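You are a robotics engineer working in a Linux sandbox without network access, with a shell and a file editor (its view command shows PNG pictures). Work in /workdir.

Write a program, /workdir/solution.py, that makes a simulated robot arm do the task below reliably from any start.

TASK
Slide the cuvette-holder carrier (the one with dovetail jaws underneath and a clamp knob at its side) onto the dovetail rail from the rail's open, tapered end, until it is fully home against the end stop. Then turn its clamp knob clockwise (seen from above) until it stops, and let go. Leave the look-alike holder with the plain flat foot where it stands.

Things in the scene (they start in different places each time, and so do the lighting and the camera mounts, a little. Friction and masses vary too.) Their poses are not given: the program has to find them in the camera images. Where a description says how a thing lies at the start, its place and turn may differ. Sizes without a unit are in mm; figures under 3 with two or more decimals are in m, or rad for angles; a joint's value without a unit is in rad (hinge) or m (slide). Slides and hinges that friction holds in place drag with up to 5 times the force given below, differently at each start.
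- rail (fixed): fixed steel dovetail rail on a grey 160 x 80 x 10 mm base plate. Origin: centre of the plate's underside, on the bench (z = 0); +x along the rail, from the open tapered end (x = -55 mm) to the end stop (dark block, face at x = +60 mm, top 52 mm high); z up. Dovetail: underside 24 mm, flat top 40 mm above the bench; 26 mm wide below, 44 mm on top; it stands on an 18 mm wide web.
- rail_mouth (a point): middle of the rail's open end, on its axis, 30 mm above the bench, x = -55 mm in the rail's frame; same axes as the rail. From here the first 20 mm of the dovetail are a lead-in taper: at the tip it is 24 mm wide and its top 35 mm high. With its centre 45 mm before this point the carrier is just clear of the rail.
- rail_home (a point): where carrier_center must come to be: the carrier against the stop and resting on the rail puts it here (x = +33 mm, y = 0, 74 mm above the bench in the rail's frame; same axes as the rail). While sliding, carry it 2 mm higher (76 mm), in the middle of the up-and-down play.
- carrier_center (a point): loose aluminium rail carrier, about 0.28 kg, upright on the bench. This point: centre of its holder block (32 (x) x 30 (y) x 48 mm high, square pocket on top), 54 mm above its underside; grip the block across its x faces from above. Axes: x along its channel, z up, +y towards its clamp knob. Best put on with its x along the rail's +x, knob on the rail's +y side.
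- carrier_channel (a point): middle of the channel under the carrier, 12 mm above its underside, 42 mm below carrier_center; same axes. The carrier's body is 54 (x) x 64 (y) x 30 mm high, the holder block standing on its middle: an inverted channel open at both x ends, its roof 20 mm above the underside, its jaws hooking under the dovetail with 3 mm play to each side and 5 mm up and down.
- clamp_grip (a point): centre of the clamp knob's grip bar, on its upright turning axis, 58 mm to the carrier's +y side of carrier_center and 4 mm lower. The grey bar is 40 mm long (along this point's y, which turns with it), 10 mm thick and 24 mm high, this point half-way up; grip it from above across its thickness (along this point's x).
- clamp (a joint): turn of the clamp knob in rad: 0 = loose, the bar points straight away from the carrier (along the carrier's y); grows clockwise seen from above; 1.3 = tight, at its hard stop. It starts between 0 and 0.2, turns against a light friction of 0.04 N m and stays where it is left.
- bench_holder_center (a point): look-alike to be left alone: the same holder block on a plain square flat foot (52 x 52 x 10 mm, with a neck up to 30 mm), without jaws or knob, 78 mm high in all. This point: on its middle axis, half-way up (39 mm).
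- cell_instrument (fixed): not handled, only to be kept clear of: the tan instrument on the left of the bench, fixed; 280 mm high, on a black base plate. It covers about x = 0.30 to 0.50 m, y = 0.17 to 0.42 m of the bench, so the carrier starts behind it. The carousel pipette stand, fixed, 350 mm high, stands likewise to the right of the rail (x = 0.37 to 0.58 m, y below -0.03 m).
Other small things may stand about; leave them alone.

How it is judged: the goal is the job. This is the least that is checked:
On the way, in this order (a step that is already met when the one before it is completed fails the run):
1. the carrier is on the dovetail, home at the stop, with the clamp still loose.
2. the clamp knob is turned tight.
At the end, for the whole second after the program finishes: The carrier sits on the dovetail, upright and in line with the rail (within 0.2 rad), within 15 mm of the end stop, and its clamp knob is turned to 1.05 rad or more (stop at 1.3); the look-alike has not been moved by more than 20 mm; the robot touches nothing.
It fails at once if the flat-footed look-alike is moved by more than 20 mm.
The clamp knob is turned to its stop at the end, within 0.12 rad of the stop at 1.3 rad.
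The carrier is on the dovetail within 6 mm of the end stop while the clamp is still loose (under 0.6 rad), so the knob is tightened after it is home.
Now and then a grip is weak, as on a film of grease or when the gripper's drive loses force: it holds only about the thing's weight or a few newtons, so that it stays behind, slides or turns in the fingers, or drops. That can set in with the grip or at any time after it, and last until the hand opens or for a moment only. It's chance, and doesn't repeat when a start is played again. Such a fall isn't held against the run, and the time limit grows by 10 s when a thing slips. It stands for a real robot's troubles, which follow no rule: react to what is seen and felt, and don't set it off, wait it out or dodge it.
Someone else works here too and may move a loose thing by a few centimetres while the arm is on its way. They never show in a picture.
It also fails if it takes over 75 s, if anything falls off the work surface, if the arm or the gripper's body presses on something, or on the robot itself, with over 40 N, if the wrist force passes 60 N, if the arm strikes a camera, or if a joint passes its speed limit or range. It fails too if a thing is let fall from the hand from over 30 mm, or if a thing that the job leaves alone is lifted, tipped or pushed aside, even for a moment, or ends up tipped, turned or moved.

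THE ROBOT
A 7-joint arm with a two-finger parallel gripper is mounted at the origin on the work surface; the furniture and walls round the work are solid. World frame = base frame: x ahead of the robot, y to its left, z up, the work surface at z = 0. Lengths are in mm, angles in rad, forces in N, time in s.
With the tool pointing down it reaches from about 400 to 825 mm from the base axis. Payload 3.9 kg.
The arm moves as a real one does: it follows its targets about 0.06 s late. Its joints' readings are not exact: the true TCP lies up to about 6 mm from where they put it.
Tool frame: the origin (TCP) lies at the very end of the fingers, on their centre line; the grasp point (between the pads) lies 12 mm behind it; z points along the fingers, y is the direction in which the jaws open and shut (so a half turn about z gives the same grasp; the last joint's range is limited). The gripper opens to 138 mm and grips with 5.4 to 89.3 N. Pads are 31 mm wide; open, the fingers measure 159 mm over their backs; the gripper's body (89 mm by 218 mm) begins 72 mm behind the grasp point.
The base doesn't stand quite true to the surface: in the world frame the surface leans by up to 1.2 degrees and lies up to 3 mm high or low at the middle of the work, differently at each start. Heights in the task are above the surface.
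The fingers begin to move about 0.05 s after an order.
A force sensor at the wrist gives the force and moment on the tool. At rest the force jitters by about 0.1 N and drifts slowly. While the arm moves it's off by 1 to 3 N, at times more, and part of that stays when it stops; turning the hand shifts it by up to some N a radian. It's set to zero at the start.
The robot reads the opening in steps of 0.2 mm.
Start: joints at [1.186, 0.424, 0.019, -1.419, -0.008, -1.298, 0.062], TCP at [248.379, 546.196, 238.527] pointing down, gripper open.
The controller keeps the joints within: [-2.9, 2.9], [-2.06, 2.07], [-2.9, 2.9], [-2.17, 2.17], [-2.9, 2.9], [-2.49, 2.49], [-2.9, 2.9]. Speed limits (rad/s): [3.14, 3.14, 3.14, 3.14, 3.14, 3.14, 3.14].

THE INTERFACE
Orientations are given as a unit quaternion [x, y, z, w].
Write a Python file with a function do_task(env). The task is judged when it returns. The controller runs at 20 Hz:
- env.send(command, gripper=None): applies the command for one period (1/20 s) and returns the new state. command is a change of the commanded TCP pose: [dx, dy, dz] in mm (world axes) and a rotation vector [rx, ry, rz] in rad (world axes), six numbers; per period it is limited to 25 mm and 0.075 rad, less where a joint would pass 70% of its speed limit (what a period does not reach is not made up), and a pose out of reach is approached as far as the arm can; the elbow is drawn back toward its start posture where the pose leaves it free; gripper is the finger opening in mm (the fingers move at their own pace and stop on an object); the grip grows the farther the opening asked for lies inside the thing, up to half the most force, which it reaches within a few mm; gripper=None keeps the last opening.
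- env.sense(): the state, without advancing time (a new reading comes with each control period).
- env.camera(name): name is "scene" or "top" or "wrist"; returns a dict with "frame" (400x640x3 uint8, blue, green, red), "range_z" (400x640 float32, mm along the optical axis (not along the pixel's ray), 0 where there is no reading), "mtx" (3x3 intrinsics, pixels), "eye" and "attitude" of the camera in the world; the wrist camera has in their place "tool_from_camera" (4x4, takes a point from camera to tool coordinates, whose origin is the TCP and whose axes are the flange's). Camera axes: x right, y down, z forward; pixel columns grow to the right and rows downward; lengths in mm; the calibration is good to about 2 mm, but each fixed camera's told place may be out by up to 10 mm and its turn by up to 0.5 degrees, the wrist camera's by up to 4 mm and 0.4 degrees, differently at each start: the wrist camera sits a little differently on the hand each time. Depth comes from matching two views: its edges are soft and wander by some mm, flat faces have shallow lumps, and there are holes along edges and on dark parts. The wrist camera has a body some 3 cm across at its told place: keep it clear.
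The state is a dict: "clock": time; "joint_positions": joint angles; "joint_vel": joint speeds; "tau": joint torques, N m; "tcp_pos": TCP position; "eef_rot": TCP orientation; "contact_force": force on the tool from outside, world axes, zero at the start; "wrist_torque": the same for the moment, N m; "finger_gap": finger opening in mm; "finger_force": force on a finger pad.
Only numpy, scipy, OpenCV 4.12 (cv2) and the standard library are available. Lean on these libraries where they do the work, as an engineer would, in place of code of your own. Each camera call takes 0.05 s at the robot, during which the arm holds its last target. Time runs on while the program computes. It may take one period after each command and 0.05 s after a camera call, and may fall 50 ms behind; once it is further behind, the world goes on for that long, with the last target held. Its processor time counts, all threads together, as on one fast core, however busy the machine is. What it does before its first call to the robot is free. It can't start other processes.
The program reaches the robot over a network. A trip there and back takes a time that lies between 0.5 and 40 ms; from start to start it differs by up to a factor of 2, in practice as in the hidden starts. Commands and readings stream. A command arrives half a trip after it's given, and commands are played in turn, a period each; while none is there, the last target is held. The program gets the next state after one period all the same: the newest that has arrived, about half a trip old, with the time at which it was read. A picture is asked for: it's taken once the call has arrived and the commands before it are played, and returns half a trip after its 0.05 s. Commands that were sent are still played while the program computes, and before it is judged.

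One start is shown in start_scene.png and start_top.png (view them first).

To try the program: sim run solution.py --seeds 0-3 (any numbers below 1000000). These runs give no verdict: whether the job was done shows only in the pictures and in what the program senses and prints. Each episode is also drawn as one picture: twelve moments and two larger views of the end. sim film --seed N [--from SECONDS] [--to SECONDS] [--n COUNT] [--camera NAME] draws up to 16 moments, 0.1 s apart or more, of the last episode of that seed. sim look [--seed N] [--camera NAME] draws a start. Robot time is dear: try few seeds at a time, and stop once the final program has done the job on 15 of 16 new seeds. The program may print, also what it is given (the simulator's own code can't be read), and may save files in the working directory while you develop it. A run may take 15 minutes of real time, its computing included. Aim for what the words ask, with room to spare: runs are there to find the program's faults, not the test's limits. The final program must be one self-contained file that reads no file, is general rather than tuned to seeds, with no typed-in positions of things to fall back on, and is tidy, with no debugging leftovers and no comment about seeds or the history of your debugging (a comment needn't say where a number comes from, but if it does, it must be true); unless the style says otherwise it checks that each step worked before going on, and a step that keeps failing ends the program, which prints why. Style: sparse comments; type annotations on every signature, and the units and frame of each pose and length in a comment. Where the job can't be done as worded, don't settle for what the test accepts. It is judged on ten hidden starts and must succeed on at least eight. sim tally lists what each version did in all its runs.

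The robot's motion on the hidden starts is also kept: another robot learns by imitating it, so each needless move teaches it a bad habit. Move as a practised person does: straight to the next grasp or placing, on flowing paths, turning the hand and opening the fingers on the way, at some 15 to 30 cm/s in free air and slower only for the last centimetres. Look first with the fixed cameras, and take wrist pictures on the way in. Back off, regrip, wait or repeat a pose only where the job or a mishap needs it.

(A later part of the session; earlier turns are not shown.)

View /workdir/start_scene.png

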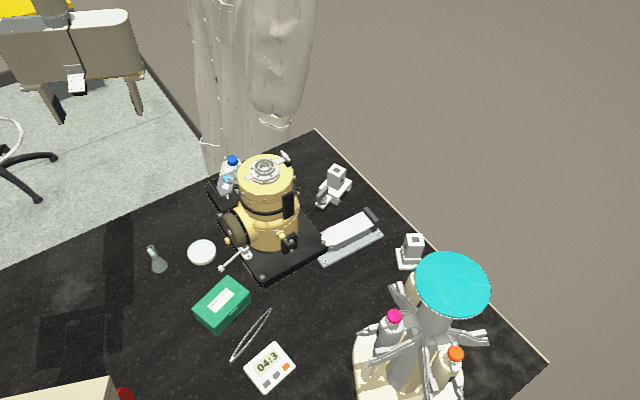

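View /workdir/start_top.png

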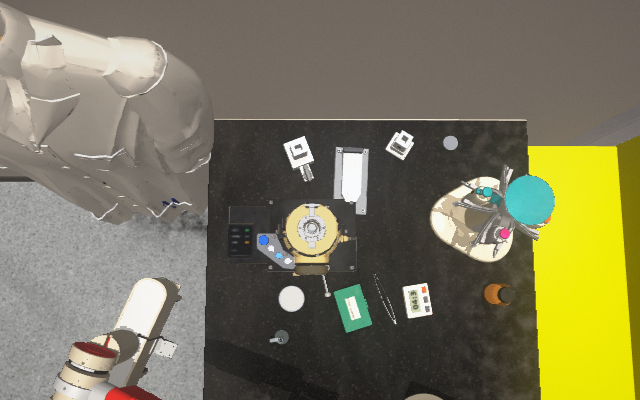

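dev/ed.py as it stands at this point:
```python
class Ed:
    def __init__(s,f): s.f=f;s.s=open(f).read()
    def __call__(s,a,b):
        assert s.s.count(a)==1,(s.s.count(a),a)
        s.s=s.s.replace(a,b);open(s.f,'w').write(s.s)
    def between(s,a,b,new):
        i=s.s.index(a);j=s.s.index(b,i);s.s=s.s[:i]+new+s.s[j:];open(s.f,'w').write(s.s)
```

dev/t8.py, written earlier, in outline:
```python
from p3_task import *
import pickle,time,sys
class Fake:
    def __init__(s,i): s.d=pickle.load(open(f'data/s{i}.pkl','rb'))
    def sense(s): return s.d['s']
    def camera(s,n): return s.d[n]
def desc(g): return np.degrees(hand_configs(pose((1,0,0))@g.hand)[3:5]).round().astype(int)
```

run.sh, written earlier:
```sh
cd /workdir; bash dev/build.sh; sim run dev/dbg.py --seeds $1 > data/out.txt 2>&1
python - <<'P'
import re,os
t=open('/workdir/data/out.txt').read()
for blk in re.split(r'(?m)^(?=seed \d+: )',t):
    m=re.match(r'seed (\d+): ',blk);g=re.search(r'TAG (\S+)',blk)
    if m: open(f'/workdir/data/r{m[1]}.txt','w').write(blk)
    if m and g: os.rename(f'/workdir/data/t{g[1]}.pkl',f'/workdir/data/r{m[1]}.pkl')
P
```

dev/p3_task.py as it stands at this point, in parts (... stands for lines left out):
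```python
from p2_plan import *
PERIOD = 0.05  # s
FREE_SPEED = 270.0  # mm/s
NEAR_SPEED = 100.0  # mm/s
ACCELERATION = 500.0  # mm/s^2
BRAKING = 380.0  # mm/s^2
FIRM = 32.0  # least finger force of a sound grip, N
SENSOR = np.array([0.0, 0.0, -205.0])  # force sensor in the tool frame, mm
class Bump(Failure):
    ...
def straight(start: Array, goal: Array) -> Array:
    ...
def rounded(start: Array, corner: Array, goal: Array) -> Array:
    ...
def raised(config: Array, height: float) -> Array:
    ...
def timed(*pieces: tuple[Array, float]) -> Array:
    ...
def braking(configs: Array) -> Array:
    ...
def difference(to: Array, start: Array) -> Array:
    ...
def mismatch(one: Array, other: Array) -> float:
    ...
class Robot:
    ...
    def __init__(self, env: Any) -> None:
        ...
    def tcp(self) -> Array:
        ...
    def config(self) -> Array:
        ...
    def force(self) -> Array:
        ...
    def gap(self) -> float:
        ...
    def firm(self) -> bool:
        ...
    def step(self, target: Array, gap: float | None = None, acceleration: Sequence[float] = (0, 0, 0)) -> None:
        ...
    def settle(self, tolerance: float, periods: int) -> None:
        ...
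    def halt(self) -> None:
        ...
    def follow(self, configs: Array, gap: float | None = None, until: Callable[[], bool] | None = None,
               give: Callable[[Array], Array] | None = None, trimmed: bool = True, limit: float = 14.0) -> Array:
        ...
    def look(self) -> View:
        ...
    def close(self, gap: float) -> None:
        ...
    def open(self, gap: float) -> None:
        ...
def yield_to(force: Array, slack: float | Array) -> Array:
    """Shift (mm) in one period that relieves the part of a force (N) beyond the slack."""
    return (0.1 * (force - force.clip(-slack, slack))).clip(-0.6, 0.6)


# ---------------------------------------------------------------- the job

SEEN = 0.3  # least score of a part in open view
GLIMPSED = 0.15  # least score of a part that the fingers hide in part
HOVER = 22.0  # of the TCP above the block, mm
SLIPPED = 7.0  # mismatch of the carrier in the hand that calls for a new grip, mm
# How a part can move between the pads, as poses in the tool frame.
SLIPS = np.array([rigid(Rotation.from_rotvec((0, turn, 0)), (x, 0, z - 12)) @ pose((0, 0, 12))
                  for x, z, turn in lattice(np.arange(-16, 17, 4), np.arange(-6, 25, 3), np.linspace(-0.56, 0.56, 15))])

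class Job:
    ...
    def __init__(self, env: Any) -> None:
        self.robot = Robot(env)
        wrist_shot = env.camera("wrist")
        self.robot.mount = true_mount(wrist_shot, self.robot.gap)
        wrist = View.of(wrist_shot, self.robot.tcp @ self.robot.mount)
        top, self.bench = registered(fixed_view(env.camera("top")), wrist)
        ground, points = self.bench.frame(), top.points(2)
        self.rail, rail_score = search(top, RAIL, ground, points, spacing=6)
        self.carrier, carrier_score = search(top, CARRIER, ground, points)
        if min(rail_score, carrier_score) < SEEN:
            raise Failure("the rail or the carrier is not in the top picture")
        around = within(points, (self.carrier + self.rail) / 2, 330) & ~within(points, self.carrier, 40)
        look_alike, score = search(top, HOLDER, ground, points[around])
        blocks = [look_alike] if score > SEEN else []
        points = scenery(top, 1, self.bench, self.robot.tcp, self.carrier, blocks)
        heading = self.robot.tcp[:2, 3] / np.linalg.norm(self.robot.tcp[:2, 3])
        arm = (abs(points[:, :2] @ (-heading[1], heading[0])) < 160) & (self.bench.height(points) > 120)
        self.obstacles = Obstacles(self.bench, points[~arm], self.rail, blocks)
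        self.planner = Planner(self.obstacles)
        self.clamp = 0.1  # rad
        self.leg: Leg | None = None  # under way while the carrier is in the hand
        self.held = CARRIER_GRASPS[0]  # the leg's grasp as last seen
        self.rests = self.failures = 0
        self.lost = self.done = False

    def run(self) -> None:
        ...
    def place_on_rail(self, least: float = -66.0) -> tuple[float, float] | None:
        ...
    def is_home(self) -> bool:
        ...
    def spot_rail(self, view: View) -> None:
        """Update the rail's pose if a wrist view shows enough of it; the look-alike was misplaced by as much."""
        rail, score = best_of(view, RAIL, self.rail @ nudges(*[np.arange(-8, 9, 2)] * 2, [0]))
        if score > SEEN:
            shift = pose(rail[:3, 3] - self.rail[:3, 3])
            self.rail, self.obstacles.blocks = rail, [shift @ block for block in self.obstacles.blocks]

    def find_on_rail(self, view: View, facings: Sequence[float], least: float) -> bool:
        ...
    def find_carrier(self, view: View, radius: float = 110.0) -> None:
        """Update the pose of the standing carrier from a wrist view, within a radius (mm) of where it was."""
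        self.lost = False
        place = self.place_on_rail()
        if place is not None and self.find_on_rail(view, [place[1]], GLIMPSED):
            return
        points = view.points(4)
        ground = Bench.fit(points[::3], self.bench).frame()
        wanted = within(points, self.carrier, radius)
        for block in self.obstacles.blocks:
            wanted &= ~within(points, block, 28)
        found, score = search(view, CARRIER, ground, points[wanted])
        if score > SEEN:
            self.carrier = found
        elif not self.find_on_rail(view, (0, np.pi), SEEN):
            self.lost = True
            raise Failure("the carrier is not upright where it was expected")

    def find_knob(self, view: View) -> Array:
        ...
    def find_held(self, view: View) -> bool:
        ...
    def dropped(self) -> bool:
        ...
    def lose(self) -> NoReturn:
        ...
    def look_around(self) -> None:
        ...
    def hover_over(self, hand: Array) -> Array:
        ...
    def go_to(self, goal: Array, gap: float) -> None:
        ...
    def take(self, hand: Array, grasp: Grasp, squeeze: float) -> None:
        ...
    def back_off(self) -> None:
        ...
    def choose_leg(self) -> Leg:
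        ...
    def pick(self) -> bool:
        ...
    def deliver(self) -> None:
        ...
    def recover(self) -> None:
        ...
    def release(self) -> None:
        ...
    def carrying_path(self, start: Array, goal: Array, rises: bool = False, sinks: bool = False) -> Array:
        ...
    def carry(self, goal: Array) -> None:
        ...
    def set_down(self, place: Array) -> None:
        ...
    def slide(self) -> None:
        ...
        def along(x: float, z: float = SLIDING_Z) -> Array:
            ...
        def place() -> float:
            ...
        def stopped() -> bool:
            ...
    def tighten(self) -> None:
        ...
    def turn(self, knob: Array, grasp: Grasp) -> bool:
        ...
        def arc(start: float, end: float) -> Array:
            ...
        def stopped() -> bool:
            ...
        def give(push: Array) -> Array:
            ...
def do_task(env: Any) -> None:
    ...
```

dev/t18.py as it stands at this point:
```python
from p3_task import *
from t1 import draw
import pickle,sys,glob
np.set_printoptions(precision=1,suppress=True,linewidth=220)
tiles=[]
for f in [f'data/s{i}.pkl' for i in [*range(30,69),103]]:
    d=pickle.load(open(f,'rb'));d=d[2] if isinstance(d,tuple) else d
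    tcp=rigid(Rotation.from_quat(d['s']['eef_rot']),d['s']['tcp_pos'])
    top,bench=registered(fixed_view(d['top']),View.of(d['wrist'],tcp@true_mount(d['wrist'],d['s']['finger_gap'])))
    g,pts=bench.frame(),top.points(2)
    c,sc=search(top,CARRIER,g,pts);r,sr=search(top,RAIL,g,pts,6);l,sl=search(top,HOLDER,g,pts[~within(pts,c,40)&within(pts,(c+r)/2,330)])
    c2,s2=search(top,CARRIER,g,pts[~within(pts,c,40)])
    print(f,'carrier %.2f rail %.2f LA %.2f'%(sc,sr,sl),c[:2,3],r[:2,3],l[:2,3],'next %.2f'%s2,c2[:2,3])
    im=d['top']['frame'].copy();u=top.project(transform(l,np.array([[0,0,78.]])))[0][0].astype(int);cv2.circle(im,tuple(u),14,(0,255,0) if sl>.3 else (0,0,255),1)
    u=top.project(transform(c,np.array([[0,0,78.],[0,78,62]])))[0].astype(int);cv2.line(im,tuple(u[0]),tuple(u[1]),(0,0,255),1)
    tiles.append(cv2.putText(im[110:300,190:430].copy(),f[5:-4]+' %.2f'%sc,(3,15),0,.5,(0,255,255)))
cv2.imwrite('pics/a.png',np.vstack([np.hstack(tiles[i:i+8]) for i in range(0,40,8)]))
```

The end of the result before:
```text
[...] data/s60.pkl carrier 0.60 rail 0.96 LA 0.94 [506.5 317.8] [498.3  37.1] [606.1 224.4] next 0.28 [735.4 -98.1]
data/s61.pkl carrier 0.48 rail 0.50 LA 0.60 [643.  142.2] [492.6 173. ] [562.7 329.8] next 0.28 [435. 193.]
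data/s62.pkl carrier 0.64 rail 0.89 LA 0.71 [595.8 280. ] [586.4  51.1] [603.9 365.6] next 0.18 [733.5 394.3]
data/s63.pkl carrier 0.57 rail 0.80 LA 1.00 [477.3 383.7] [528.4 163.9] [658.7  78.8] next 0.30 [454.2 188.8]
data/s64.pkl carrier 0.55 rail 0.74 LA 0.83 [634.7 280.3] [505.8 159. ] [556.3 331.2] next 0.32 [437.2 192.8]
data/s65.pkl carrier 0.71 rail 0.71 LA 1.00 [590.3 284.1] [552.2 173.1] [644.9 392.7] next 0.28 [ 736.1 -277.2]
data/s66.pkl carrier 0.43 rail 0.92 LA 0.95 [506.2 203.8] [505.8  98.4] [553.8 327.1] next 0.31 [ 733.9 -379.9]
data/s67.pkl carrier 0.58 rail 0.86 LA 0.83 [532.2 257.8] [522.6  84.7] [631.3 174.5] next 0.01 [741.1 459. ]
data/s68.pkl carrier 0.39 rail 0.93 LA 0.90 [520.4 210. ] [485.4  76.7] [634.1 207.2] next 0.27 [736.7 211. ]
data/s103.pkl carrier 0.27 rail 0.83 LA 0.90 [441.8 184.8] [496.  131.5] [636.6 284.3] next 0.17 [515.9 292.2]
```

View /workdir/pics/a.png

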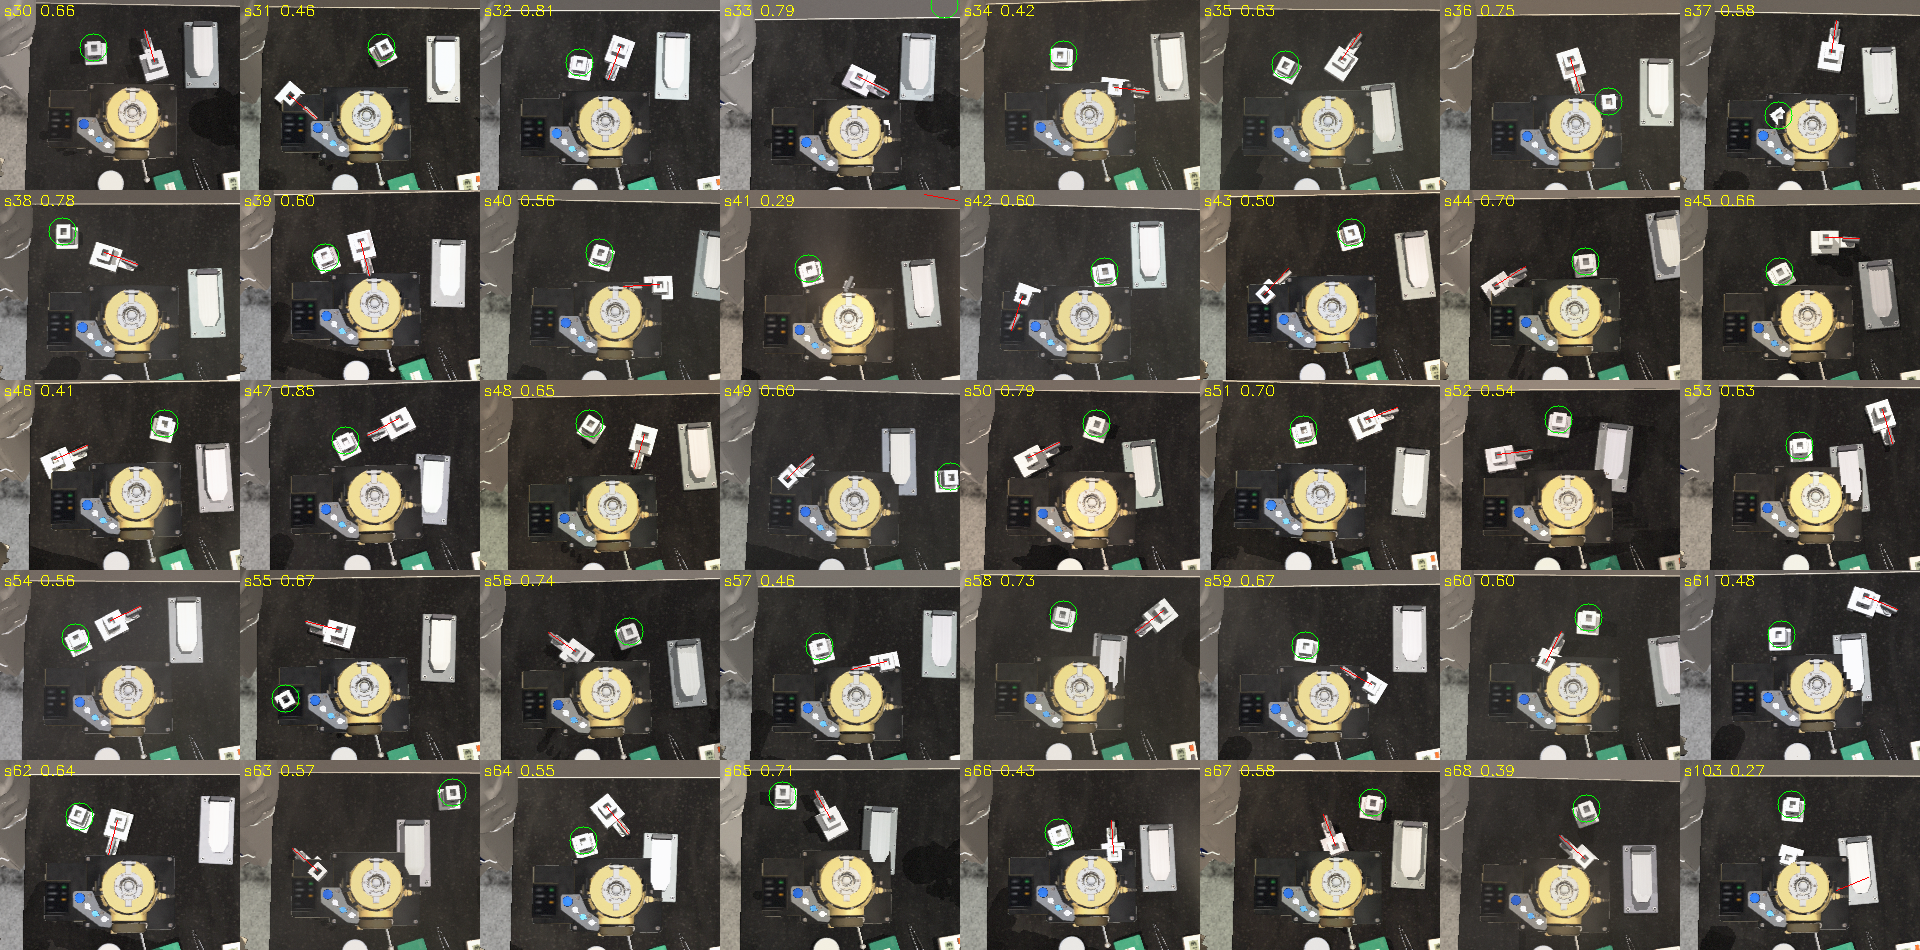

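```bash
cd /workdir/dev; export OMP_NUM_THREADS=1 OPENBLAS_NUM_THREADS=1; python - <<'E'
from ed import Ed
r=Ed('p3_task.py')
r.between("        self.rail, rail_score = search","        around = within",'''        self.rail, rail_score = search(top, RAIL, ground, points, spacing=6)
        wall = np.percentile(points[abs(self.bench.height(points)) < 5, 0], 99)
        beside_rail = np.all(abs(transform(np.linalg.inv(self.rail), points))[:, :2] < (90, 68), axis=1)
        points = points[(points[:, 0] < wall - 25) & ~beside_rail]
        self.carrier, carrier_score = search(top, CARRIER, ground, points)
        if rail_score < SEEN or carrier_score < GLIMPSED:
            raise Failure("the rail or the carrier is not in the top picture")
''')
r('''        if score > SEEN:
            self.carrier = found
        elif''','''        if score > (GLIMPSED if mismatch(found, self.carrier) < 45 else SEEN):
            self.carrier = found
        elif''')
r("that the fingers hide in part","that is largely hidden")
E
cd ..; cat > dev/t18.py <<'E'
from t8 import *
tiles=[]
ids=[*range(0,69),103]
for i in ids:
    f=Fake(i);d=f.d
    tcp=rigid(Rotation.from_quat(d['s']['eef_rot']),d['s']['tcp_pos'])
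    top,bench=registered(fixed_view(d['top']),View.of(d['wrist'],tcp@true_mount(d['wrist'],d['s']['finger_gap'])))
    im=d['top']['frame'].copy()
    try:
        j=Job(f);c=j.carrier;sc=agreement(top,CARRIER,c[None])[0]
        for l in j.obstacles.blocks: u=top.project(transform(l,np.array([[0,0,78.]])))[0][0].astype(int);cv2.circle(im,tuple(u),14,(0,255,0),1)
        u=top.project(transform(c,np.array([[0,0,78.],[0,78,62]])))[0].astype(int);cv2.line(im,tuple(u[0]),tuple(u[1]),(0,0,255),1)
    except Failure as e: print(i,e);sc=0
    tiles.append(cv2.putText(im[125:280,225:420].copy(),f'{i} %.2f'%sc,(3,15),0,.5,(0,255,255)))
cv2.imwrite('pics/a.png',np.vstack([np.hstack(tiles[i:i+10]) for i in range(0,70,10)]))
E
python dev/t18.py; python dev/t8.py $(seq 30 68) 103 2>&1 | cut -c1-140
```

View /workdir/pics/a.png

```text
30 init 0.30 nb 1
   [90  0] [hand 19 load 99 arm 58 jt 222 LA 63 rail 102 zmax 238 len 521/483 T 2.9] pick 18
        carry[hand 17 load 21 arm 76 jt 103 LA 95 rail 20 zmax 129 len 251/129 T 2.4] slide to -14 cl 21 bar 23
   [  0 -12] [hand 22 load 99 arm 89 jt 138 LA 99 rail 75 zmax 135 len 24/4 T 2.0] pick 29 slide to 33 cl 22 bar 43
   knob [ 35 -16] 7
31 init 0.29 nb 1
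   [-90   0] [hand 24 load 99 arm 89 jt 237 LA 99 rail 302 zmax 232 len 312/309 T 2.0] pick 13
        carry[hand 10 load 9 arm 68 jt 72 LA 29 rail 22 zmax 169 len 519/353 T 3.8] slide to -14 cl 27 bar 26
   [ 0 -4] [hand 30 load 99 arm 117 jt 122 LA 99 rail 75 zmax 135 len 20/2 T 2.0] pick 30 slide to 33 cl 24 bar 42
   knob [20 -4] 9
32 init 0.32 nb 1
   [90 -8] [hand 17 load 99 arm 19 jt 28 LA 61 rail 107 zmax 239 len 552/506 T 3.2] pick 15
        carry[hand 16 load 17 arm 24 jt 29 LA 47 rail 20 zmax 130 len 250/163 T 2.2] slide to -14 cl 19 bar 18
   [ 0 -8] [hand 25 load 99 arm 114 jt 143 LA 99 rail 76 zmax 135 len 19/2 T 2.0] pick 28 slide to 33 cl 24 bar 43
   knob [35 -8] 9
33 init 0.26 nb 0
   [  0 -16] [hand 17 load 99 arm 30 jt 37 LA 99 rail 120 zmax 239 len 534/460 T 3.2] pick 17
        carry[hand 12 load 14 arm 19 jt 38 LA 99 rail 63 zmax 91 len 287/51 T 3.0] REST [599. 282.]
   [0 4] [hand 29 load 99 arm 78 jt 208 LA 99 rail 133 zmax 110 len 17/5 T 1.2] pick 26
        carry[hand 14 load 16 arm 64 jt 143 LA 99 rail 20 zmax 124 len 271/188 T 2.2] slide to -14 cl 7 bar 24
   [  0 -12] [hand 36 load 99 arm 97 jt 171 LA 99 rail 78 zmax 132 len 19/4 T 1.1] pick 27 slide to 33 cl 19 bar 43
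   knob [ 35 -20] 6
34 init 0.27 nb 1
   [-180   20] [hand 18 load 99 arm 26 jt 241 LA 50 rail 102 zmax 230 len 527/452 T 3.2] pick -3
        carry[hand 15 load 9 arm 17 jt 240 LA 67 rail 28 zmax 106 len 115/44 T 2.1] REST [549. 190.]
   [90  4] [hand 27 load 99 arm 27 jt 146 LA 75 rail 88 zmax 115 len 17/6 T 2.1] pick 15
        carry[hand 19 load 19 arm 120 jt 71 LA 72 rail 22 zmax 129 len 258/151 T 3.2] slide to 33 cl 18 bar 33
   knob [90  0] 20
35 init 0.33 nb 1
   [90  0] [hand 19 load 99 arm 59 jt 191 LA 55 rail 96 zmax 238 len 517/493 T 3.2] pick 34
        carry[hand 20 load 16 arm 92 jt 8 LA 74 rail 18 zmax 124 len 329/235 T 2.4] slide to 33 cl 1 bar 41 REVERSED
   knob [-180    0] 9
36 init 0.25 nb 1
   [-90   0] [hand 16 load 99 arm 80 jt 256 LA 90 rail 174 zmax 230 len 486/472 T 2.7] pick 29
        carry[hand 20 load 17 arm 74 jt 48 LA 28 rail 22 zmax 157 len 373/250 T 2.9] slide to 33 cl 24 bar 16
   knob [0 0] 9
37 init 0.26 nb 1
   [90 -8] [hand 20 load 99 arm 92 jt 221 LA 99 rail 106 zmax 230 len 538/513 T 3.1] pick 29
        carry[hand 17 load 18 arm 99 jt 68 LA 99 rail 21 zmax 129 len 298/185 T 2.7] slide to 33 cl 16 bar 15
   knob [90  0] 17
38 init 0.27 nb 1
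   [-90  -4] [hand 20 load 99 arm 65 jt 204 LA 61 rail 218 zmax 230 len 440/430 T 2.5] pick 12
        carry[hand 15 load 19 arm 89 jt 12 LA 61 rail 21 zmax 134 len 412/304 T 3.5] slide to 33 cl 13 bar 3
   knob [0 8] 9
39 init 0.37 nb 1
   [-90   0] [hand 17 load 99 arm 79 jt 250 LA 41 rail 175 zmax 232 len 460/449 T 2.7] pick 31
        carry[hand 18 load 14 arm 78 jt 34 LA 53 rail 22 zmax 128 len 372/250 T 3.0] slide to 33 cl 26 bar 2
   knob [0 0] 9
40 init 0.26 nb 1
   [ 90 -16] [hand 19 load 99 arm 154 jt 46 LA 99 rail 112 zmax 238 len 577/488 T 3.1] pick 11
        carry[hand 32 load 11 arm 47 jt 70 LA 62 rail 25 zmax 117 len 217/120 T 2.2] slide to 33 cl 9 bar 39
   knob [ 90 -24] 11
41 init 0.26 nb 1
   [-90   0] [hand 19 load 99 arm 81 jt 251 LA 99 rail 216 zmax 238 len 399/393 T 2.4] pick 27
        carry[hand 16 load 12 arm 50 jt 33 LA 99 rail 19 zmax 139 len 476/295 T 3.7] slide to 33 cl 25 bar 3
   knob [0 0] 9
42 init 0.31 nb 1
   [0 4] [hand 19 load 99 arm 77 jt 226 LA 99 rail 272 zmax 238 len 329/322 T 2.0] pick 18
        carry[hand 16 load 9 arm 62 jt 148 LA 27 rail 18 zmax 170 len 439/287 T 3.1] slide to -14 cl 10 bar 14
   [  0 -12] [hand 29 load 99 arm 89 jt 170 LA 76 rail 78 zmax 137 len 20/4 T 1.2] pick 27 slide to 33 cl 16 bar 24
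   knob [ 35 -20] 6
43 init 0.27 nb 1
   [-180    8] [hand 19 load 99 arm 68 jt 249 LA 99 rail 306 zmax 230 len 298/294 T 2.0] pick 14
        carry[hand 11 load 8 arm 50 jt 66 LA 27 rail 18 zmax 168 len 556/343 T 3.4] REST [402.  63.]
   [90  4] [hand 22 load 99 arm 154 jt 46 LA 99 rail 83 zmax 118 len 22/2 T 2.0] pick 19
        carry[hand 24 load 18 arm 125 jt 27 LA 99 rail 27 zmax 94 len 91/56 T 2.7] slide to 33 cl 24 bar 33
   knob [90  0] 20
44 init 0.29 nb 1
   [-180   -4] [hand 24 load 99 arm 102 jt 231 LA 99 rail 327 zmax 232 len 315/311 T 2.0] pick 17
        carry[hand 13 load 12 arm 89 jt 28 LA 55 rail 50 zmax 231 len 535/364 T 3.5] REST [471.  65.]
   [90  0] [hand 30 load 99 arm 154 jt 34 LA 99 rail 79 zmax 117 len 18/1 T 2.0] pick 39
        carry[hand 21 load 19 arm 134 jt 77 LA 87 rail 28 zmax 94 len 78/64 T 1.4] slide to -14 cl 17 bar 44
   [  0 -12] [hand 22 load 99 arm 91 jt 126 LA 99 rail 75 zmax 142 len 34/4 T 2.0] pick 12 slide to 33 cl 12 bar 44
   knob [35 -8] 9
45 init 0.33 nb 1
   [180  -8] [hand 19 load 99 arm 99 jt 230 LA 66 rail 119 zmax 232 len 544/522 T 3.0] pick 19
        carry[hand 25 load 22 arm 99 jt 190 LA 69 rail 55 zmax 87 len 43/25 T 1.3] REST [599. 210.]
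   [90 -4] [hand 25 load 99 arm 91 jt 141 LA 71 rail 85 zmax 119 len 19/2 T 2.0] pick 19
        carry[hand 16 load 17 arm 95 jt 17 LA 74 rail 19 zmax 134 len 343/222 T 3.4] slide to 33 cl 20 bar 1
   knob [0 4] 9
46 init 0.30 nb 1
   [180 -12] [hand 21 load 99 arm 123 jt 218 LA 99 rail 279 zmax 238 len 334/331 T 2.1] pick 16
        carry[hand 10 load 18 arm 37 jt 74 LA 95 rail 183 zmax 82 len 135/114 T 2.6] REST [584. 332.]
   [90  0] [hand 15 load 99 arm 35 jt 66 LA 99 rail 211 zmax 217 len 236/4 T 2.6] pick 29
        carry[hand 14 load 20 arm 66 jt 16 LA 63 rail 22 zmax 228 len 515/318 T 3.1] slide to 33 cl 14 bar 4
   knob [0 8] 9
47 init 0.36 nb 1
   [ 0 -4] [hand 18 load 99 arm 80 jt 239 LA 68 rail 117 zmax 232 len 555/534 T 3.0] pick 20
        carry[hand 21 load 21 arm 84 jt 136 LA 33 rail 46 zmax 77 len 57/22 T 2.0] REST [601. 208.]
   [90  0] [hand 22 load 99 arm 79 jt 137 LA 66 rail 79 zmax 109 len 24/1 T 2.0] pick 28
        carry[hand 19 load 12 arm 83 jt 11 LA 72 rail 19 zmax 133 len 331/231 T 3.0] slide to 33 cl 5 bar 38 REVERSED
   knob [180  -8] 9
48 init 0.29 nb 1
   [90 -8] [hand 18 load 99 arm 28 jt 21 LA 80 rail 111 zmax 238 len 588/534 T 3.4] pick 17
        carry[hand 36 load 20 arm 38 jt 24 LA 91 rail 21 zmax 126 len 247/182 T 2.1] slide to 33 cl 10 bar 41
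   knob [90  0] 13
49 init 0.31 nb 1
   [-180   -4] [hand 19 load 99 arm 113 jt 227 LA 99 rail 225 zmax 238 len 329/324 T 2.1] pick 16
        carry[hand 15 load 12 arm 73 jt 227 LA 99 rail 131 zmax 108 len 126/88 T 1.8] REST [581. 373.]
   [-90 -32] [hand 12 load 99 arm 55 jt 102 LA 99 rail 172 zmax 123 len 100/10 T 2.4] pick 6
        carry[hand 0 load 1 arm 8 jt 60 LA 16 rail 15 zmax 169 len 401/255 T 2.9] slide to 33 cl 4 bar 19 REVERSED
   knob [-90 -20] 19
50 init 0.31 nb 1
   [-180   -4] [hand 18 load 99 arm 92 jt 236 LA 99 rail 208 zmax 232 len 368/364 T 2.2] pick 11
        carry[hand 18 load 16 arm 68 jt 177 LA 31 rail 98 zmax 84 len 105/72 T 1.8] REST [587. 338.]
   [-90 -16] [hand 20 load 99 arm 71 jt 181 LA 43 rail 140 zmax 115 len 43/5 T 2.0] pick 11
        carry[hand 10 load 14 arm 86 jt 44 LA 33 rail 20 zmax 230 len 507/268 T 3.2] slide to 33 cl 16 bar 40 REVERSED
   knob [-90  -8] 20
51 init 0.34 nb 1
   [ 90 -24] [hand 18 load 99 arm 99 jt 103 LA 95 rail 114 zmax 232 len 598/557 T 3.7] pick 9
        carry[hand 18 load 21 arm 45 jt 75 LA 80 rail 44 zmax 81 len 81/28 T 2.5] REST [585. 143.]
   [90  8] [hand 22 load 99 arm 74 jt 123 LA 99 rail 95 zmax 110 len 22/8 T 1.5] pick 17
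        carry[hand 16 load 17 arm 68 jt 13 LA 85 rail 19 zmax 128 len 295/209 T 2.2] slide to 33 cl 12 bar 36
   knob [90  0] 5
52 init 0.28 nb 1
   [90 12] [hand 12 load 99 arm 66 jt 93 LA 99 rail 228 zmax 239 len 458/361 T 3.7] pick 9
        carry[hand 10 load -4 arm 61 jt 69 LA 64 rail 11 zmax 230 len 549/264 T 3.5] slide to 33 cl -0 bar 40 REVERSED
   knob [-180    0] 9
53 init 0.28 nb 1
   [-90 -40] [hand 20 load 99 arm 99 jt 58 LA 99 rail 105 zmax 235 len 658/612 T 3.5] pick 25
        carry[hand 10 load -3 arm 15 jt 9 LA 99 rail 31 zmax 214 len 482/252 T 3.3] slide to 33 cl -7 bar 31 REVERSED
   knob [-180    0] 9
54 init 0.28 nb 1
   [-90   0] [hand 12 load 99 arm 37 jt 121 LA 31 rail 161 zmax 238 len 500/471 T 3.0] pick 6
        carry[hand 9 load 13 arm 66 jt 93 LA 42 rail 20 zmax 133 len 344/202 T 4.4] slide to -14 cl 27 bar 20
   [  0 -12] [hand 28 load 99 arm 92 jt 116 LA 99 rail 75 zmax 131 len 22/4 T 2.0] pick 31 slide to 33 cl 26 bar 42
   knob [ 35 -12] 9
55 init 0.30 nb 1
   [90  0] [hand 19 load 99 arm 59 jt 207 LA 62 rail 215 zmax 232 len 454/438 T 2.6] pick 6
        carry[hand 14 load 14 arm 68 jt 67 LA 99 rail 21 zmax 130 len 398/255 T 3.1] slide to 33 cl 9 bar 22
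   knob [90  0] 19
56 init 0.37 nb 1
   [90  8] [hand 17 load 99 arm 56 jt 249 LA 99 rail 230 zmax 232 len 413/400 T 2.4] pick 16
        carry[hand 14 load 13 arm 49 jt 31 LA 55 rail 21 zmax 229 len 518/295 T 3.2] slide to 33 cl 11 bar 24
   knob [0 0] 9
57 init 0.28 nb 1
   [ 0 12] [hand 18 load 99 arm 29 jt 242 LA 69 rail 117 zmax 232 len 513/466 T 2.9] pick 12
        carry[hand 16 load 10 arm 46 jt 143 LA 56 rail 24 zmax 129 len 224/129 T 2.2] slide to -14 cl 7 bar 31
   [ 0 -4] [hand 29 load 99 arm 69 jt 173 LA 99 rail 78 zmax 137 len 17/4 T 1.1] pick 23 slide to 33 cl 16 bar 42
   knob [35 -4] 10
58 init 0.29 nb 1
   [90 16] [hand 16 load 99 arm 92 jt 93 LA 99 rail 125 zmax 251 len 705/637 T 3.6] pick 16
        carry[hand 21 load 22 arm 93 jt 100 LA 99 rail 35 zmax 77 len 87/71 T 1.7] REST [563.  51.]
   [90 40] [hand 23 load 99 arm 53 jt 193 LA 99 rail 108 zmax 117 len 24/7 T 1.3] pick 17
        carry[hand -3 load -23 arm 12 jt -10 LA 94 rail 19 zmax 136 len 347/213 T 3.5] slide to 33 cl -21 bar 20 REVERSED
   knob [-180    4] 9
59 init 0.30 nb 1
   [180 -12] [hand 18 load 99 arm 86 jt 39 LA 99 rail 116 zmax 237 len 604/469 T 3.4] pick 17
        carry[hand 31 load 19 arm 123 jt 29 LA 92 rail 55 zmax 85 len 89/73 T 1.4] REST [439.  81.]
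   [90  0] [hand 25 load 99 arm 154 jt 38 LA 99 rail 85 zmax 117 len 17/4 T 2.0] pick 28
        carry[hand 29 load 19 arm 140 jt 60 LA 99 rail 29 zmax 93 len 75/61 T 1.4] slide to 5 cl 19 bar 39
   [ 0 -8] [hand 22 load 99 arm 87 jt 147 LA 99 rail 75 zmax 138 len 27/3 T 2.0] pick 19 slide to 33 cl 19 bar 39
   knob [35 -8] 9
60 init 0.26 nb 1
   [-180   24] [hand 15 load 99 arm 10 jt 241 LA 99 rail 257 zmax 238 len 391/371 T 2.5] pick -1
        carry[hand 6 load 3 arm 8 jt 126 LA 25 rail 57 zmax 271 len 535/219 T 3.3] REST [619. 132.]
   [90 -4] [hand 19 load 99 arm 78 jt 132 LA 55 rail 77 zmax 115 len 83/7 T 2.1] pick 25
        carry[hand 21 load 20 arm 88 jt 12 LA 30 rail 21 zmax 126 len 305/234 T 2.4] slide to 33 cl 14 bar 42
   knob [90  0] 7
61 init 0.33 nb 1
   [180 -16] [hand 20 load 99 arm 99 jt 189 LA 94 rail 98 zmax 238 len 610/586 T 3.4] pick 20
        carry[hand 26 load 18 arm 52 jt 53 LA 99 rail 32 zmax 81 len 238/212 T 2.6] REST [444.  75.]
   [90 40] [hand 18 load 99 arm 26 jt 54 LA 99 rail 83 zmax 118 len 89/10 T 2.5] pick 11
        carry[hand 6 load -5 arm 10 jt -2 LA 99 rail 25 zmax 125 len 192/107 T 2.4] slide to 33 cl -9 bar 38 REVERSED
   knob [-180    4] 9
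62 init 0.28 nb 1
   [90 -8] [hand 17 load 99 arm 39 jt 31 LA 59 rail 191 zmax 238 len 512/456 T 3.2] pick 25
        carry[hand 20 load 16 arm 34 jt 38 LA 49 rail 19 zmax 127 len 299/243 T 2.5] slide to 5 cl 21 bar 39
   [ 0 -8] [hand 23 load 99 arm 95 jt 136 LA 99 rail 75 zmax 140 len 19/2 T 2.0] pick 23 slide to 33 cl 23 bar 43
   knob [35 -8] 9
63 init 0.29 nb 1
   [90 20] [hand 18 load 99 arm 38 jt 259 LA 99 rail 190 zmax 238 len 318/316 T 2.1] pick 6
        carry[hand 0 load -10 arm 10 jt 50 LA 81 rail 16 zmax 185 len 528/216 T 4.5] slide to 33 cl -7 bar 41 REVERSED
   knob [-180    0] 9
64 init 0.32 nb 1
   [-90 -24] [hand 18 load 99 arm 99 jt 180 LA 44 rail 132 zmax 238 len 515/499 T 2.8] pick 12
        carry[hand 8 load -5 arm 76 jt 17 LA 60 rail 13 zmax 123 len 421/249 T 3.0] slide to 33 cl -4 bar 37 REVERSED
   knob [-90  -4] 15
65 init 0.31 nb 1
   [90  0] [hand 17 load 99 arm 79 jt 257 LA 79 rail 101 zmax 238 len 471/458 T 2.6] pick 34
        carry[hand 18 load 20 arm 74 jt 113 LA 63 rail 18 zmax 130 len 314/236 T 2.2] REST [487.  72.]
   [90 36] [hand 21 load 99 arm 30 jt 130 LA 99 rail 82 zmax 121 len 40/12 T 1.6] pick 15
        carry[hand 1 load -21 arm 9 jt 46 LA 99 rail 7 zmax 151 len 253/119 T 3.2] slide to 33 cl -18 bar 35 REVERSED
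   knob [-90   4] 20
66 init 0.28 nb 1
   [90 32] [hand 5 load 99 arm 8 jt 253 LA 45 rail 76 zmax 238 len 534/452 T 3.4] pick -8
        carry[hand 1 load -5 arm -3 jt 109 LA 75 rail 11 zmax 158 len 402/125 T 3.5] REST [622. 209.]
   [-90 -24] [hand 14 load 99 arm 60 jt 112 LA 97 rail 65 zmax 117 len 219/2 T 3.6] pick 8
        carry[hand 13 load 19 arm 52 jt 16 LA 86 rail 20 zmax 127 len 315/236 T 2.2] slide to 33 cl 19 bar 43 REVERSED
   knob [-90   8] 15
67 init 0.35 nb 1
   [ 0 40] [hand 16 load 99 arm 19 jt 176 LA 76 rail 126 zmax 237 len 534/423 T 3.9] pick -1
        carry[hand 13 load -3 arm 15 jt 175 LA 24 rail 30 zmax 165 len 387/280 T 3.2] REST [383.  34.]
   [ 90 -16] [hand 15 load 99 arm 130 jt 20 LA 99 rail 93 zmax 125 len 63/10 T 2.4] pick 9
        carry[hand 18 load 17 arm 52 jt 19 LA 99 rail 26 zmax 159 len 272/72 T 3.8] slide to 33 cl 18 bar 39 REVERSED
   knob [-90  16] 16
68 init 0.33 nb 1
   [ 0 16] [hand 18 load 99 arm 36 jt 194 LA 72 rail 115 zmax 232 len 517/448 T 3.2] pick 7
        carry[hand 14 load 10 arm 52 jt 72 LA 22 rail 20 zmax 141 len 327/186 T 2.6] slide to 33 cl 4 bar 5
   knob [0 4] 9
103 init 0.29 nb 1
   [-90   8] [hand 7 load 99 arm 39 jt 213 LA 34 rail 100 zmax 238 len 537/389 T 3.5] pick -21
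        carry[hand 4 load -8 arm 37 jt 208 LA 20 rail 45 zmax 334 len 708/263 T 4.4] REST [599.  48.]
   [-90 -16] [hand 27 load 99 arm 68 jt 148 LA 99 rail 71 zmax 113 len 21/6 T 1.3] pick 39
        carry[hand 20 load 16 arm 45 jt 11 LA 99 rail 20 zmax 121 len 270/208 T 2.1] slide to 33 cl 12 bar 41 REVERSED
   knob [-90  -4] 20
```

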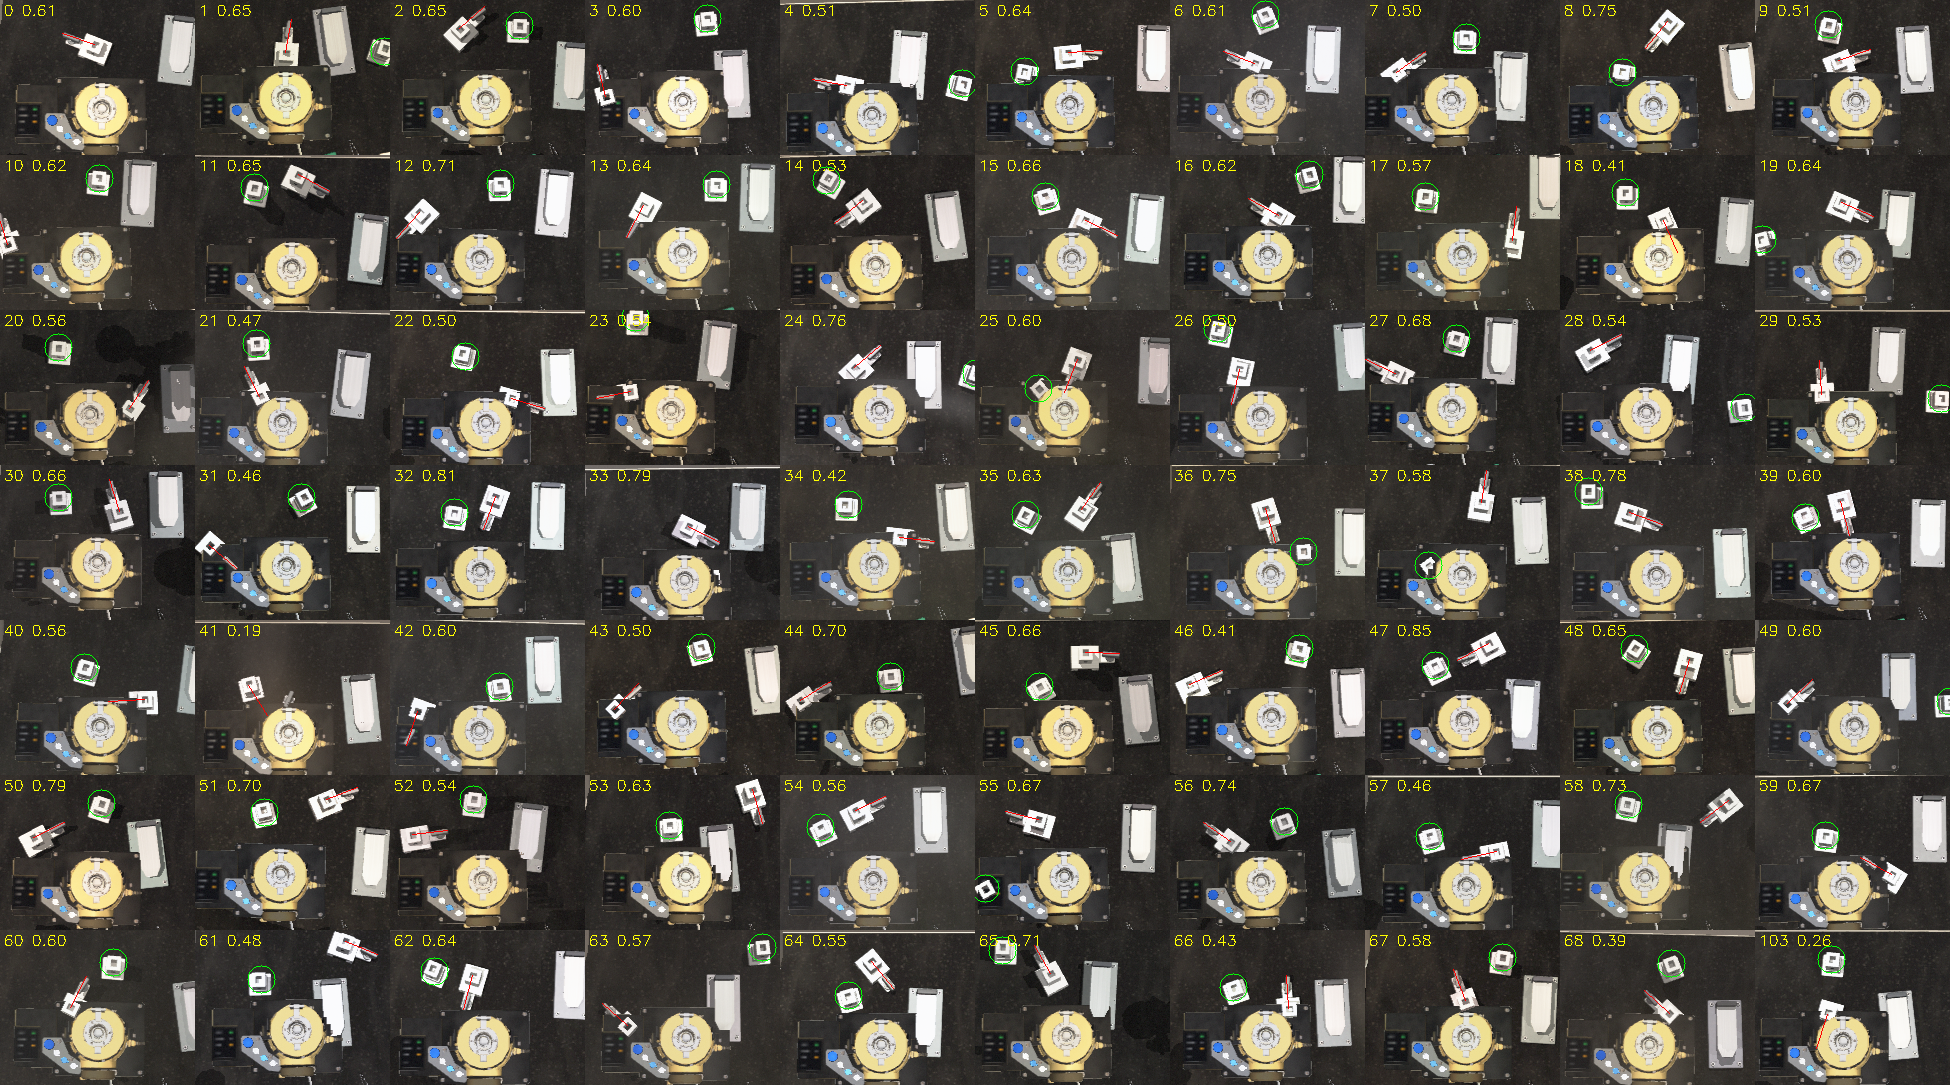

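```bash
cd /workdir; bash dev/run.sh 58,65,63,103; cat data/out.txt | cut -c1-200
```

```text
seed 58: ran (29.93 s, 1.22 s of it while the program computed)
  peaks (forces smoothed over 0.04 s; joint_speed as a share of its limit): {'wrist_N': 13.1, 'joint_speed': 0.3}; upsets: ['carrier was moved 17 mm at 3.2 s']
  printed:
       0.00- 0.00 choose_leg [90 16] end 33 facing 3.1 rest [556.58  49.52] | carrier [622.31  66.38  -1.22] yaw 0.676 tilt [ 10.06 -14.43]
       0.00- 4.54 go_to 
       4.61- 4.61 find_carrier [610.32  50.97  -2.59] yaw 0.675 tilt [  5.98 -12.21] rel [ 120.63 -128.39   -1.31] yaw 0.741 tilt [-2.22  2.43] score 0.80
       4.61- 4.61 choose_leg [90  8] end 33 facing 3.1 rest [550.58  41.81] | carrier [610.32  50.97  -2.59] yaw 0.675 tilt [  5.98 -12.21]
       4.61- 7.62 take [90  8] gap 31.9 err [-0.41 -0.07 -0.18] F [-0.01  0.84 -0.56]
       8.15- 8.15 find_held True[ -0.04   0.55  -0.1   -0.61 -10.52   7.12] score 0.60
       7.62-10.15 carry 
      10.15-10.90 set_down 
      10.90-10.90 choose_leg [90 40] end 33 facing 3.1 rest None | carrier [550.58  41.81  -0.86] yaw -0.373 tilt [  9.7  -13.75]
      10.90-12.80 go_to 
      12.86-12.86 find_carrier [552.68  38.93  -2.54] yaw -0.359 tilt [  5.91 -13.21] rel [  63.92 -144.24   -1.54] yaw -0.293 tilt [-2.23  1.44] score 0.84
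      12.86-14.16 take [90 40] gap 31.9 err [ 0.08 -0.    0.07] F [-1.09  0.89  2.03]
      14.73-14.73 find_held True[-0.19 -0.58  0.42  2.5  -6.99 -6.87] score 0.65
      14.16-18.28 carry 
      19.05-19.05 find_held True[-0.06 -0.85  0.25 -2.2  -8.74 -0.42] score 0.49
      19.05-19.05 spot_rail [492.75 185.48   0.59] yaw -0.076 tilt [  7.76 -15.03] rel [-84.01  -0.4   22.04] yaw -3.133 tilt [-5.17  3.07] score 0.49 0.55
      19.05-21.45 slide at [38.56 -0.16 19.15] F [-2.26  1.3   0.1 ]
      21.65-24.35 go_to 
      24.42-24.42 find_knob clamp 0.084 [39.8   0.89 19.62] yaw 3.129 tilt [0. 0.][ 0.71 -0.12 -0.05] score 1.00 0.72
      24.42-25.67 take [-180    4] gap 39.6 err [-0.33 -0.06 -0.05] F [-1.4   0.94  0.11]
      25.67-27.52 turn felt True F [-7.13  2.63  4.23] shift [6.45 0.46 0.38]
      28.63-28.63 find_knob clamp 1.318 [37.67  0.92 19.8 ] yaw 3.075 tilt [0. 0.][0.19 0.38 0.45] score 0.95 0.50
    Done: the carrier is -4.7 mm short of home and the knob stands at 1.32 rad
    TAG 383.4044 end 28.6333
seed 65: ran (29.87 s, 1.54 s of it while the program computed)
  peaks (forces smoothed over 0.04 s; joint_speed as a share of its limit): {'wrist_N': 13.38, 'joint_speed': 0.29}; upsets: ['carrier was moved 23 mm at 2.5 s']
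  printed:
       0.00- 0.00 choose_leg [90  0] end 33 facing 3.1 rest [423.39  73.84] | carrier [586.3  286.14   3.77] yaw -1.082 tilt [ 5.99 -0.56]
       0.00- 3.52 go_to 
       3.59- 3.59 find_carrier [603.86 302.77   4.52] yaw -1.083 tilt [-8.99  3.13] rel [ 46.29 131.33   0.88] yaw -1.011 tilt [-14.12   2.31] score 0.88
       3.59- 3.59 choose_leg [90  4] end 33 facing 3.1 rest [392.17  82.15] | carrier [603.86 302.77   4.52] yaw -1.083 tilt [-8.99  3.13]
       3.59- 5.72 take [90  4] gap 31.9 err [-0.22  0.12 -0.08] F [-0.04 -0.01  1.4 ]
       6.42- 6.42 find_held True[-0.25  0.15  0.41  1.57  3.28  0.29] score 0.60
       5.72- 9.22 carry 
       9.22- 9.87 set_down 
       9.87- 9.87 choose_leg [90 40] end 33 facing 3.1 rest None | carrier [392.17  82.15   4.62] yaw -2.131 tilt [ 4.95 -0.54]
       9.87-11.93 go_to 
      12.00-12.00 find_carrier [391.97  82.01   3.44] yaw -2.119 tilt [-4.27 11.71] rel [-148.99 -104.24   -1.19] yaw -2.046 tilt [-10.03  11.21] score 0.82
      12.00-13.30 take [90 40] gap 31.9 err [-0.31  0.2  -0.03] F [ 0.96 -0.05  2.07]
      13.93-13.93 find_held True[-0.26 -0.03  0.47  5.75  1.8  -0.46] score 0.68
      13.30-16.93 carry 
      17.89-17.89 find_held True[-0.35 -0.22  0.34 -1.18 -0.05  6.56] score 0.61
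      17.89-17.89 spot_rail [548.49 171.7    3.25] yaw -0.070 tilt [ 3.99 -0.55] rel [-90.24   3.2   20.56] yaw 3.133 tilt [5.11 2.32] score 0.61 0.70
      17.89-20.29 slide at [32.57  1.92 20.6 ] F [-4.86 -1.   -3.07]
      20.49-23.64 go_to 
      23.71-23.71 find_knob clamp 0.103 [34.2   4.42 21.28] yaw 3.133 tilt [ 0. -0.][ 0.08  0.4  -0.17] score 0.98 0.81
      23.71-25.46 take [-160    4] gap 39.2 err [-0.01 -1.63 -0.06] F [-0.2  -0.18 -1.21]
      25.46-27.31 turn felt True F [-6.84 -1.53 -0.77] shift [ 1.44 -1.42  1.01]
      28.57-28.57 find_knob clamp 1.221 [36.96  3.93 22.18] yaw 3.078 tilt [ 0. -0.][ 2.25  0.19 -0.85] score 1.00 0.39
    Done: the carrier is -4.0 mm short of home and the knob stands at 1.22 rad
    TAG 367.0589 end 28.575
seed 63: ran (22.24 s, 1.04 s of it while the program computed)
  peaks (forces smoothed over 0.04 s; joint_speed as a share of its limit): {'wrist_N': 7.71, 'joint_speed': 0.31}; upsets: ['carrier was moved 30 mm at 1.8 s']
  printed:
       0.00- 0.00 choose_leg [90 16] end 33 facing 3.1 rest None | carrier [473.14 385.73   3.48] yaw -0.734 tilt [16.64  9.26]
       0.00- 3.37 go_to 
       3.43- 3.43 find_carrier [447.11 386.19   4.99] yaw -0.734 tilt [-2.09 -4.24] rel [-76.28 220.67   0.87] yaw -0.739 tilt [-19.18 -12.23] score 0.47
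       3.43- 3.43 choose_leg [90 24] end 33 facing 3.1 rest None | carrier [447.11 386.19   4.99] yaw -0.734 tilt [-2.09 -4.24]
       3.43- 5.57 take [90 24] gap 31.9 err [ 0.09 -0.09  0.15] F [-0.61  0.59 -1.01]
       6.25- 6.25 find_held True[ -0.06  -0.34  -0.09  -8.16   1.04 -15.49] score 0.44
       5.57-10.55 carry 
      10.96-10.96 find_held True[-0.06 -0.37  0.01 -2.33 -2.58 -2.89] score 0.55
      10.96-10.96 spot_rail [525.57 161.92   4.92] yaw 0.010 tilt [16.12  7.26] rel [-89.39   3.89  20.01] yaw 3.136 tilt [2.68 1.46] score 0.55 0.75
      10.96-13.31 slide at [32.13  0.85 20.76] F [-7.76 -1.39  2.61]
      13.51-16.71 go_to 
      16.77-16.77 find_knob clamp 0.067 [33.97  0.05 20.63] yaw 3.130 tilt [0. 0.][-0.39 -0.47  0.2 ] score 0.98 0.68
      16.77-17.98 take [-180    0] gap 39.6 err [-1.1  -0.21 -0.24] F [0.08 0.34 0.73]
      17.98-19.82 turn felt True F [-4.42 -0.62  5.3 ] shift [7.29 0.14 0.3 ]
      20.94-20.94 find_knob clamp 1.294 [30.78  0.19 19.73] yaw 3.067 tilt [0. 0.][-0.01 -0.2   0.4 ] score 1.00 0.46
    Done: the carrier is 2.2 mm short of home and the knob stands at 1.29 rad
    TAG 363.3124 end 20.9417
seed 103: ran (36.88 s, 3.59 s of it while the program computed)
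  peaks (forces smoothed over 0.04 s; joint_speed as a share of its limit): {'wrist_N': 2.53, 'joint_speed': 0.48}; upsets: ['carrier was moved 18 mm at 1.9 s']
  printed:
       0.00- 0.00 choose_leg [-90  12] end 33 facing 3.1 rest [575.78  43.6 ] | carrier [509.46 288.5    1.38] yaw 1.271 tilt [-11.82 -10.1 ]
       0.00- 4.36 go_to 
    4.4 s: the carrier is not upright where it was expected
       4.42- 7.05 go_to 
       7.12- 7.12 find_carrier [515.41 269.51   1.71] yaw 1.290 tilt [-12.24  -3.06] rel [ 39.13 138.81   0.39] yaw 1.192 tilt [2.03 5.01] score 0.52
       4.42- 7.12 look_around 
       7.12- 7.12 choose_leg [-90  16] end 33 facing 3.1 rest [478.76  34.11] | carrier [515.41 269.51   1.71] yaw 1.290 tilt [-12.24  -3.06]
       7.12- 9.27 go_to 
    9.3 s: the carrier is not upright where it was expected
       9.33-11.49 go_to 
      11.55-11.55 find_carrier [512.34 270.26   1.63] yaw 1.292 tilt [-11.85  -2.37] rel [ 36.14 139.86   0.34] yaw 1.194 tilt [2.48 5.65] score 0.52
       9.33-11.55 look_around 
      11.55-11.55 choose_leg [-90  16] end 33 facing 3.1 rest [477.22  34.48] | carrier [512.34 270.26   1.63] yaw 1.292 tilt [-11.85  -2.37]
      11.55-13.64 go_to 
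    13.7 s: the carrier is not upright where it was expected
      13.71-16.00 go_to 
      16.06-16.06 find_carrier [515.96 268.93   1.26] yaw 1.294 tilt [-12.01  -3.42] rel [ 39.61 138.18  -0.06] yaw 1.196 tilt [2.22 4.62] score 0.51
      13.71-16.06 look_around 
      16.06-16.06 choose_leg [-90  16] end 33 facing 3.1 rest [479.03  33.82] | carrier [515.96 268.93   1.26] yaw 1.294 tilt [-12.01  -3.42]
      16.06-18.14 go_to 
    18.2 s: the carrier is not upright where it was expected
      18.21-20.13 go_to 
      20.20-20.20 find_carrier [516.22 269.15   1.76] yaw 1.278 tilt [-12.55  -3.26] rel [ 39.9  138.37   0.43] yaw 1.180 tilt [1.69 4.84] score 0.51
      18.21-20.20 look_around 
      20.20-20.20 choose_leg [-90  16] end 33 facing 3.1 rest [439.17  33.93] | carrier [516.22 269.15   1.76] yaw 1.278 tilt [-12.55  -3.26]
      20.20-22.32 go_to 
    22.4 s: the carrier is not upright where it was expected
      22.38-24.51 go_to 
      24.57-24.57 find_carrier [512.24 269.55   1.76] yaw 1.286 tilt [-12.11  -2.82] rel [ 35.98 139.16   0.48] yaw 1.188 tilt [2.18 5.23] score 0.51
      22.38-24.57 look_around 
      24.57-24.57 choose_leg [-90  16] end 33 facing 3.1 rest [437.18  34.13] | carrier [512.24 269.55   1.76] yaw 1.286 tilt [-12.11  -2.82]
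      24.57-26.77 go_to 
    26.8 s: the carrier is not upright where it was expected
      26.83-29.12 go_to 
      29.19-29.19 find_carrier [511.86 269.42   1.68] yaw 1.282 tilt [-11.54  -2.6 ] rel [ 35.59 139.07   0.41] yaw 1.184 tilt [2.76 5.39] score 0.51
      26.83-29.19 look_around 
      29.19-29.19 choose_leg [-90  28] end 33 facing 3.1 rest [536.98  34.06] | carrier [511.86 269.42   1.68] yaw 1.282 tilt [-11.54  -2.6 ]
      29.19-32.00 go_to 
      32.06-32.06 find_carrier [496.93 117.55   9.9 ] yaw -3.059 tilt [-11.84  -6.33] rel [  6.   -10.55  10.09] yaw 3.126 tilt [2.1  1.71] score 0.18 0.32
      32.06-32.06 choose_leg [-90 -12] end 33 facing 3.1 rest None | carrier [496.93 117.55   9.9 ] yaw -3.059 tilt [-11.84  -6.33]
      32.06-32.06 choose_leg [-90 -12] end 33 facing 3.1 rest None | carrier [496.93 117.55   9.9 ] yaw -3.059 tilt [-11.84  -6.33]
      32.06-35.44 go_to 
    35.5 s: the carrier is not upright where it was expected
    Giving up: too many attempts
    TAG 332.4206 end 35.5083
seed 58 drawn, picture: /workdir/pics/film_101_58.png
seed 63 drawn, picture: /workdir/pics/film_101_63.png
seed 65 drawn, picture: /workdir/pics/film_101_65.png
seed 103 drawn, picture: /workdir/pics/film_101_103.png
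4 run
```

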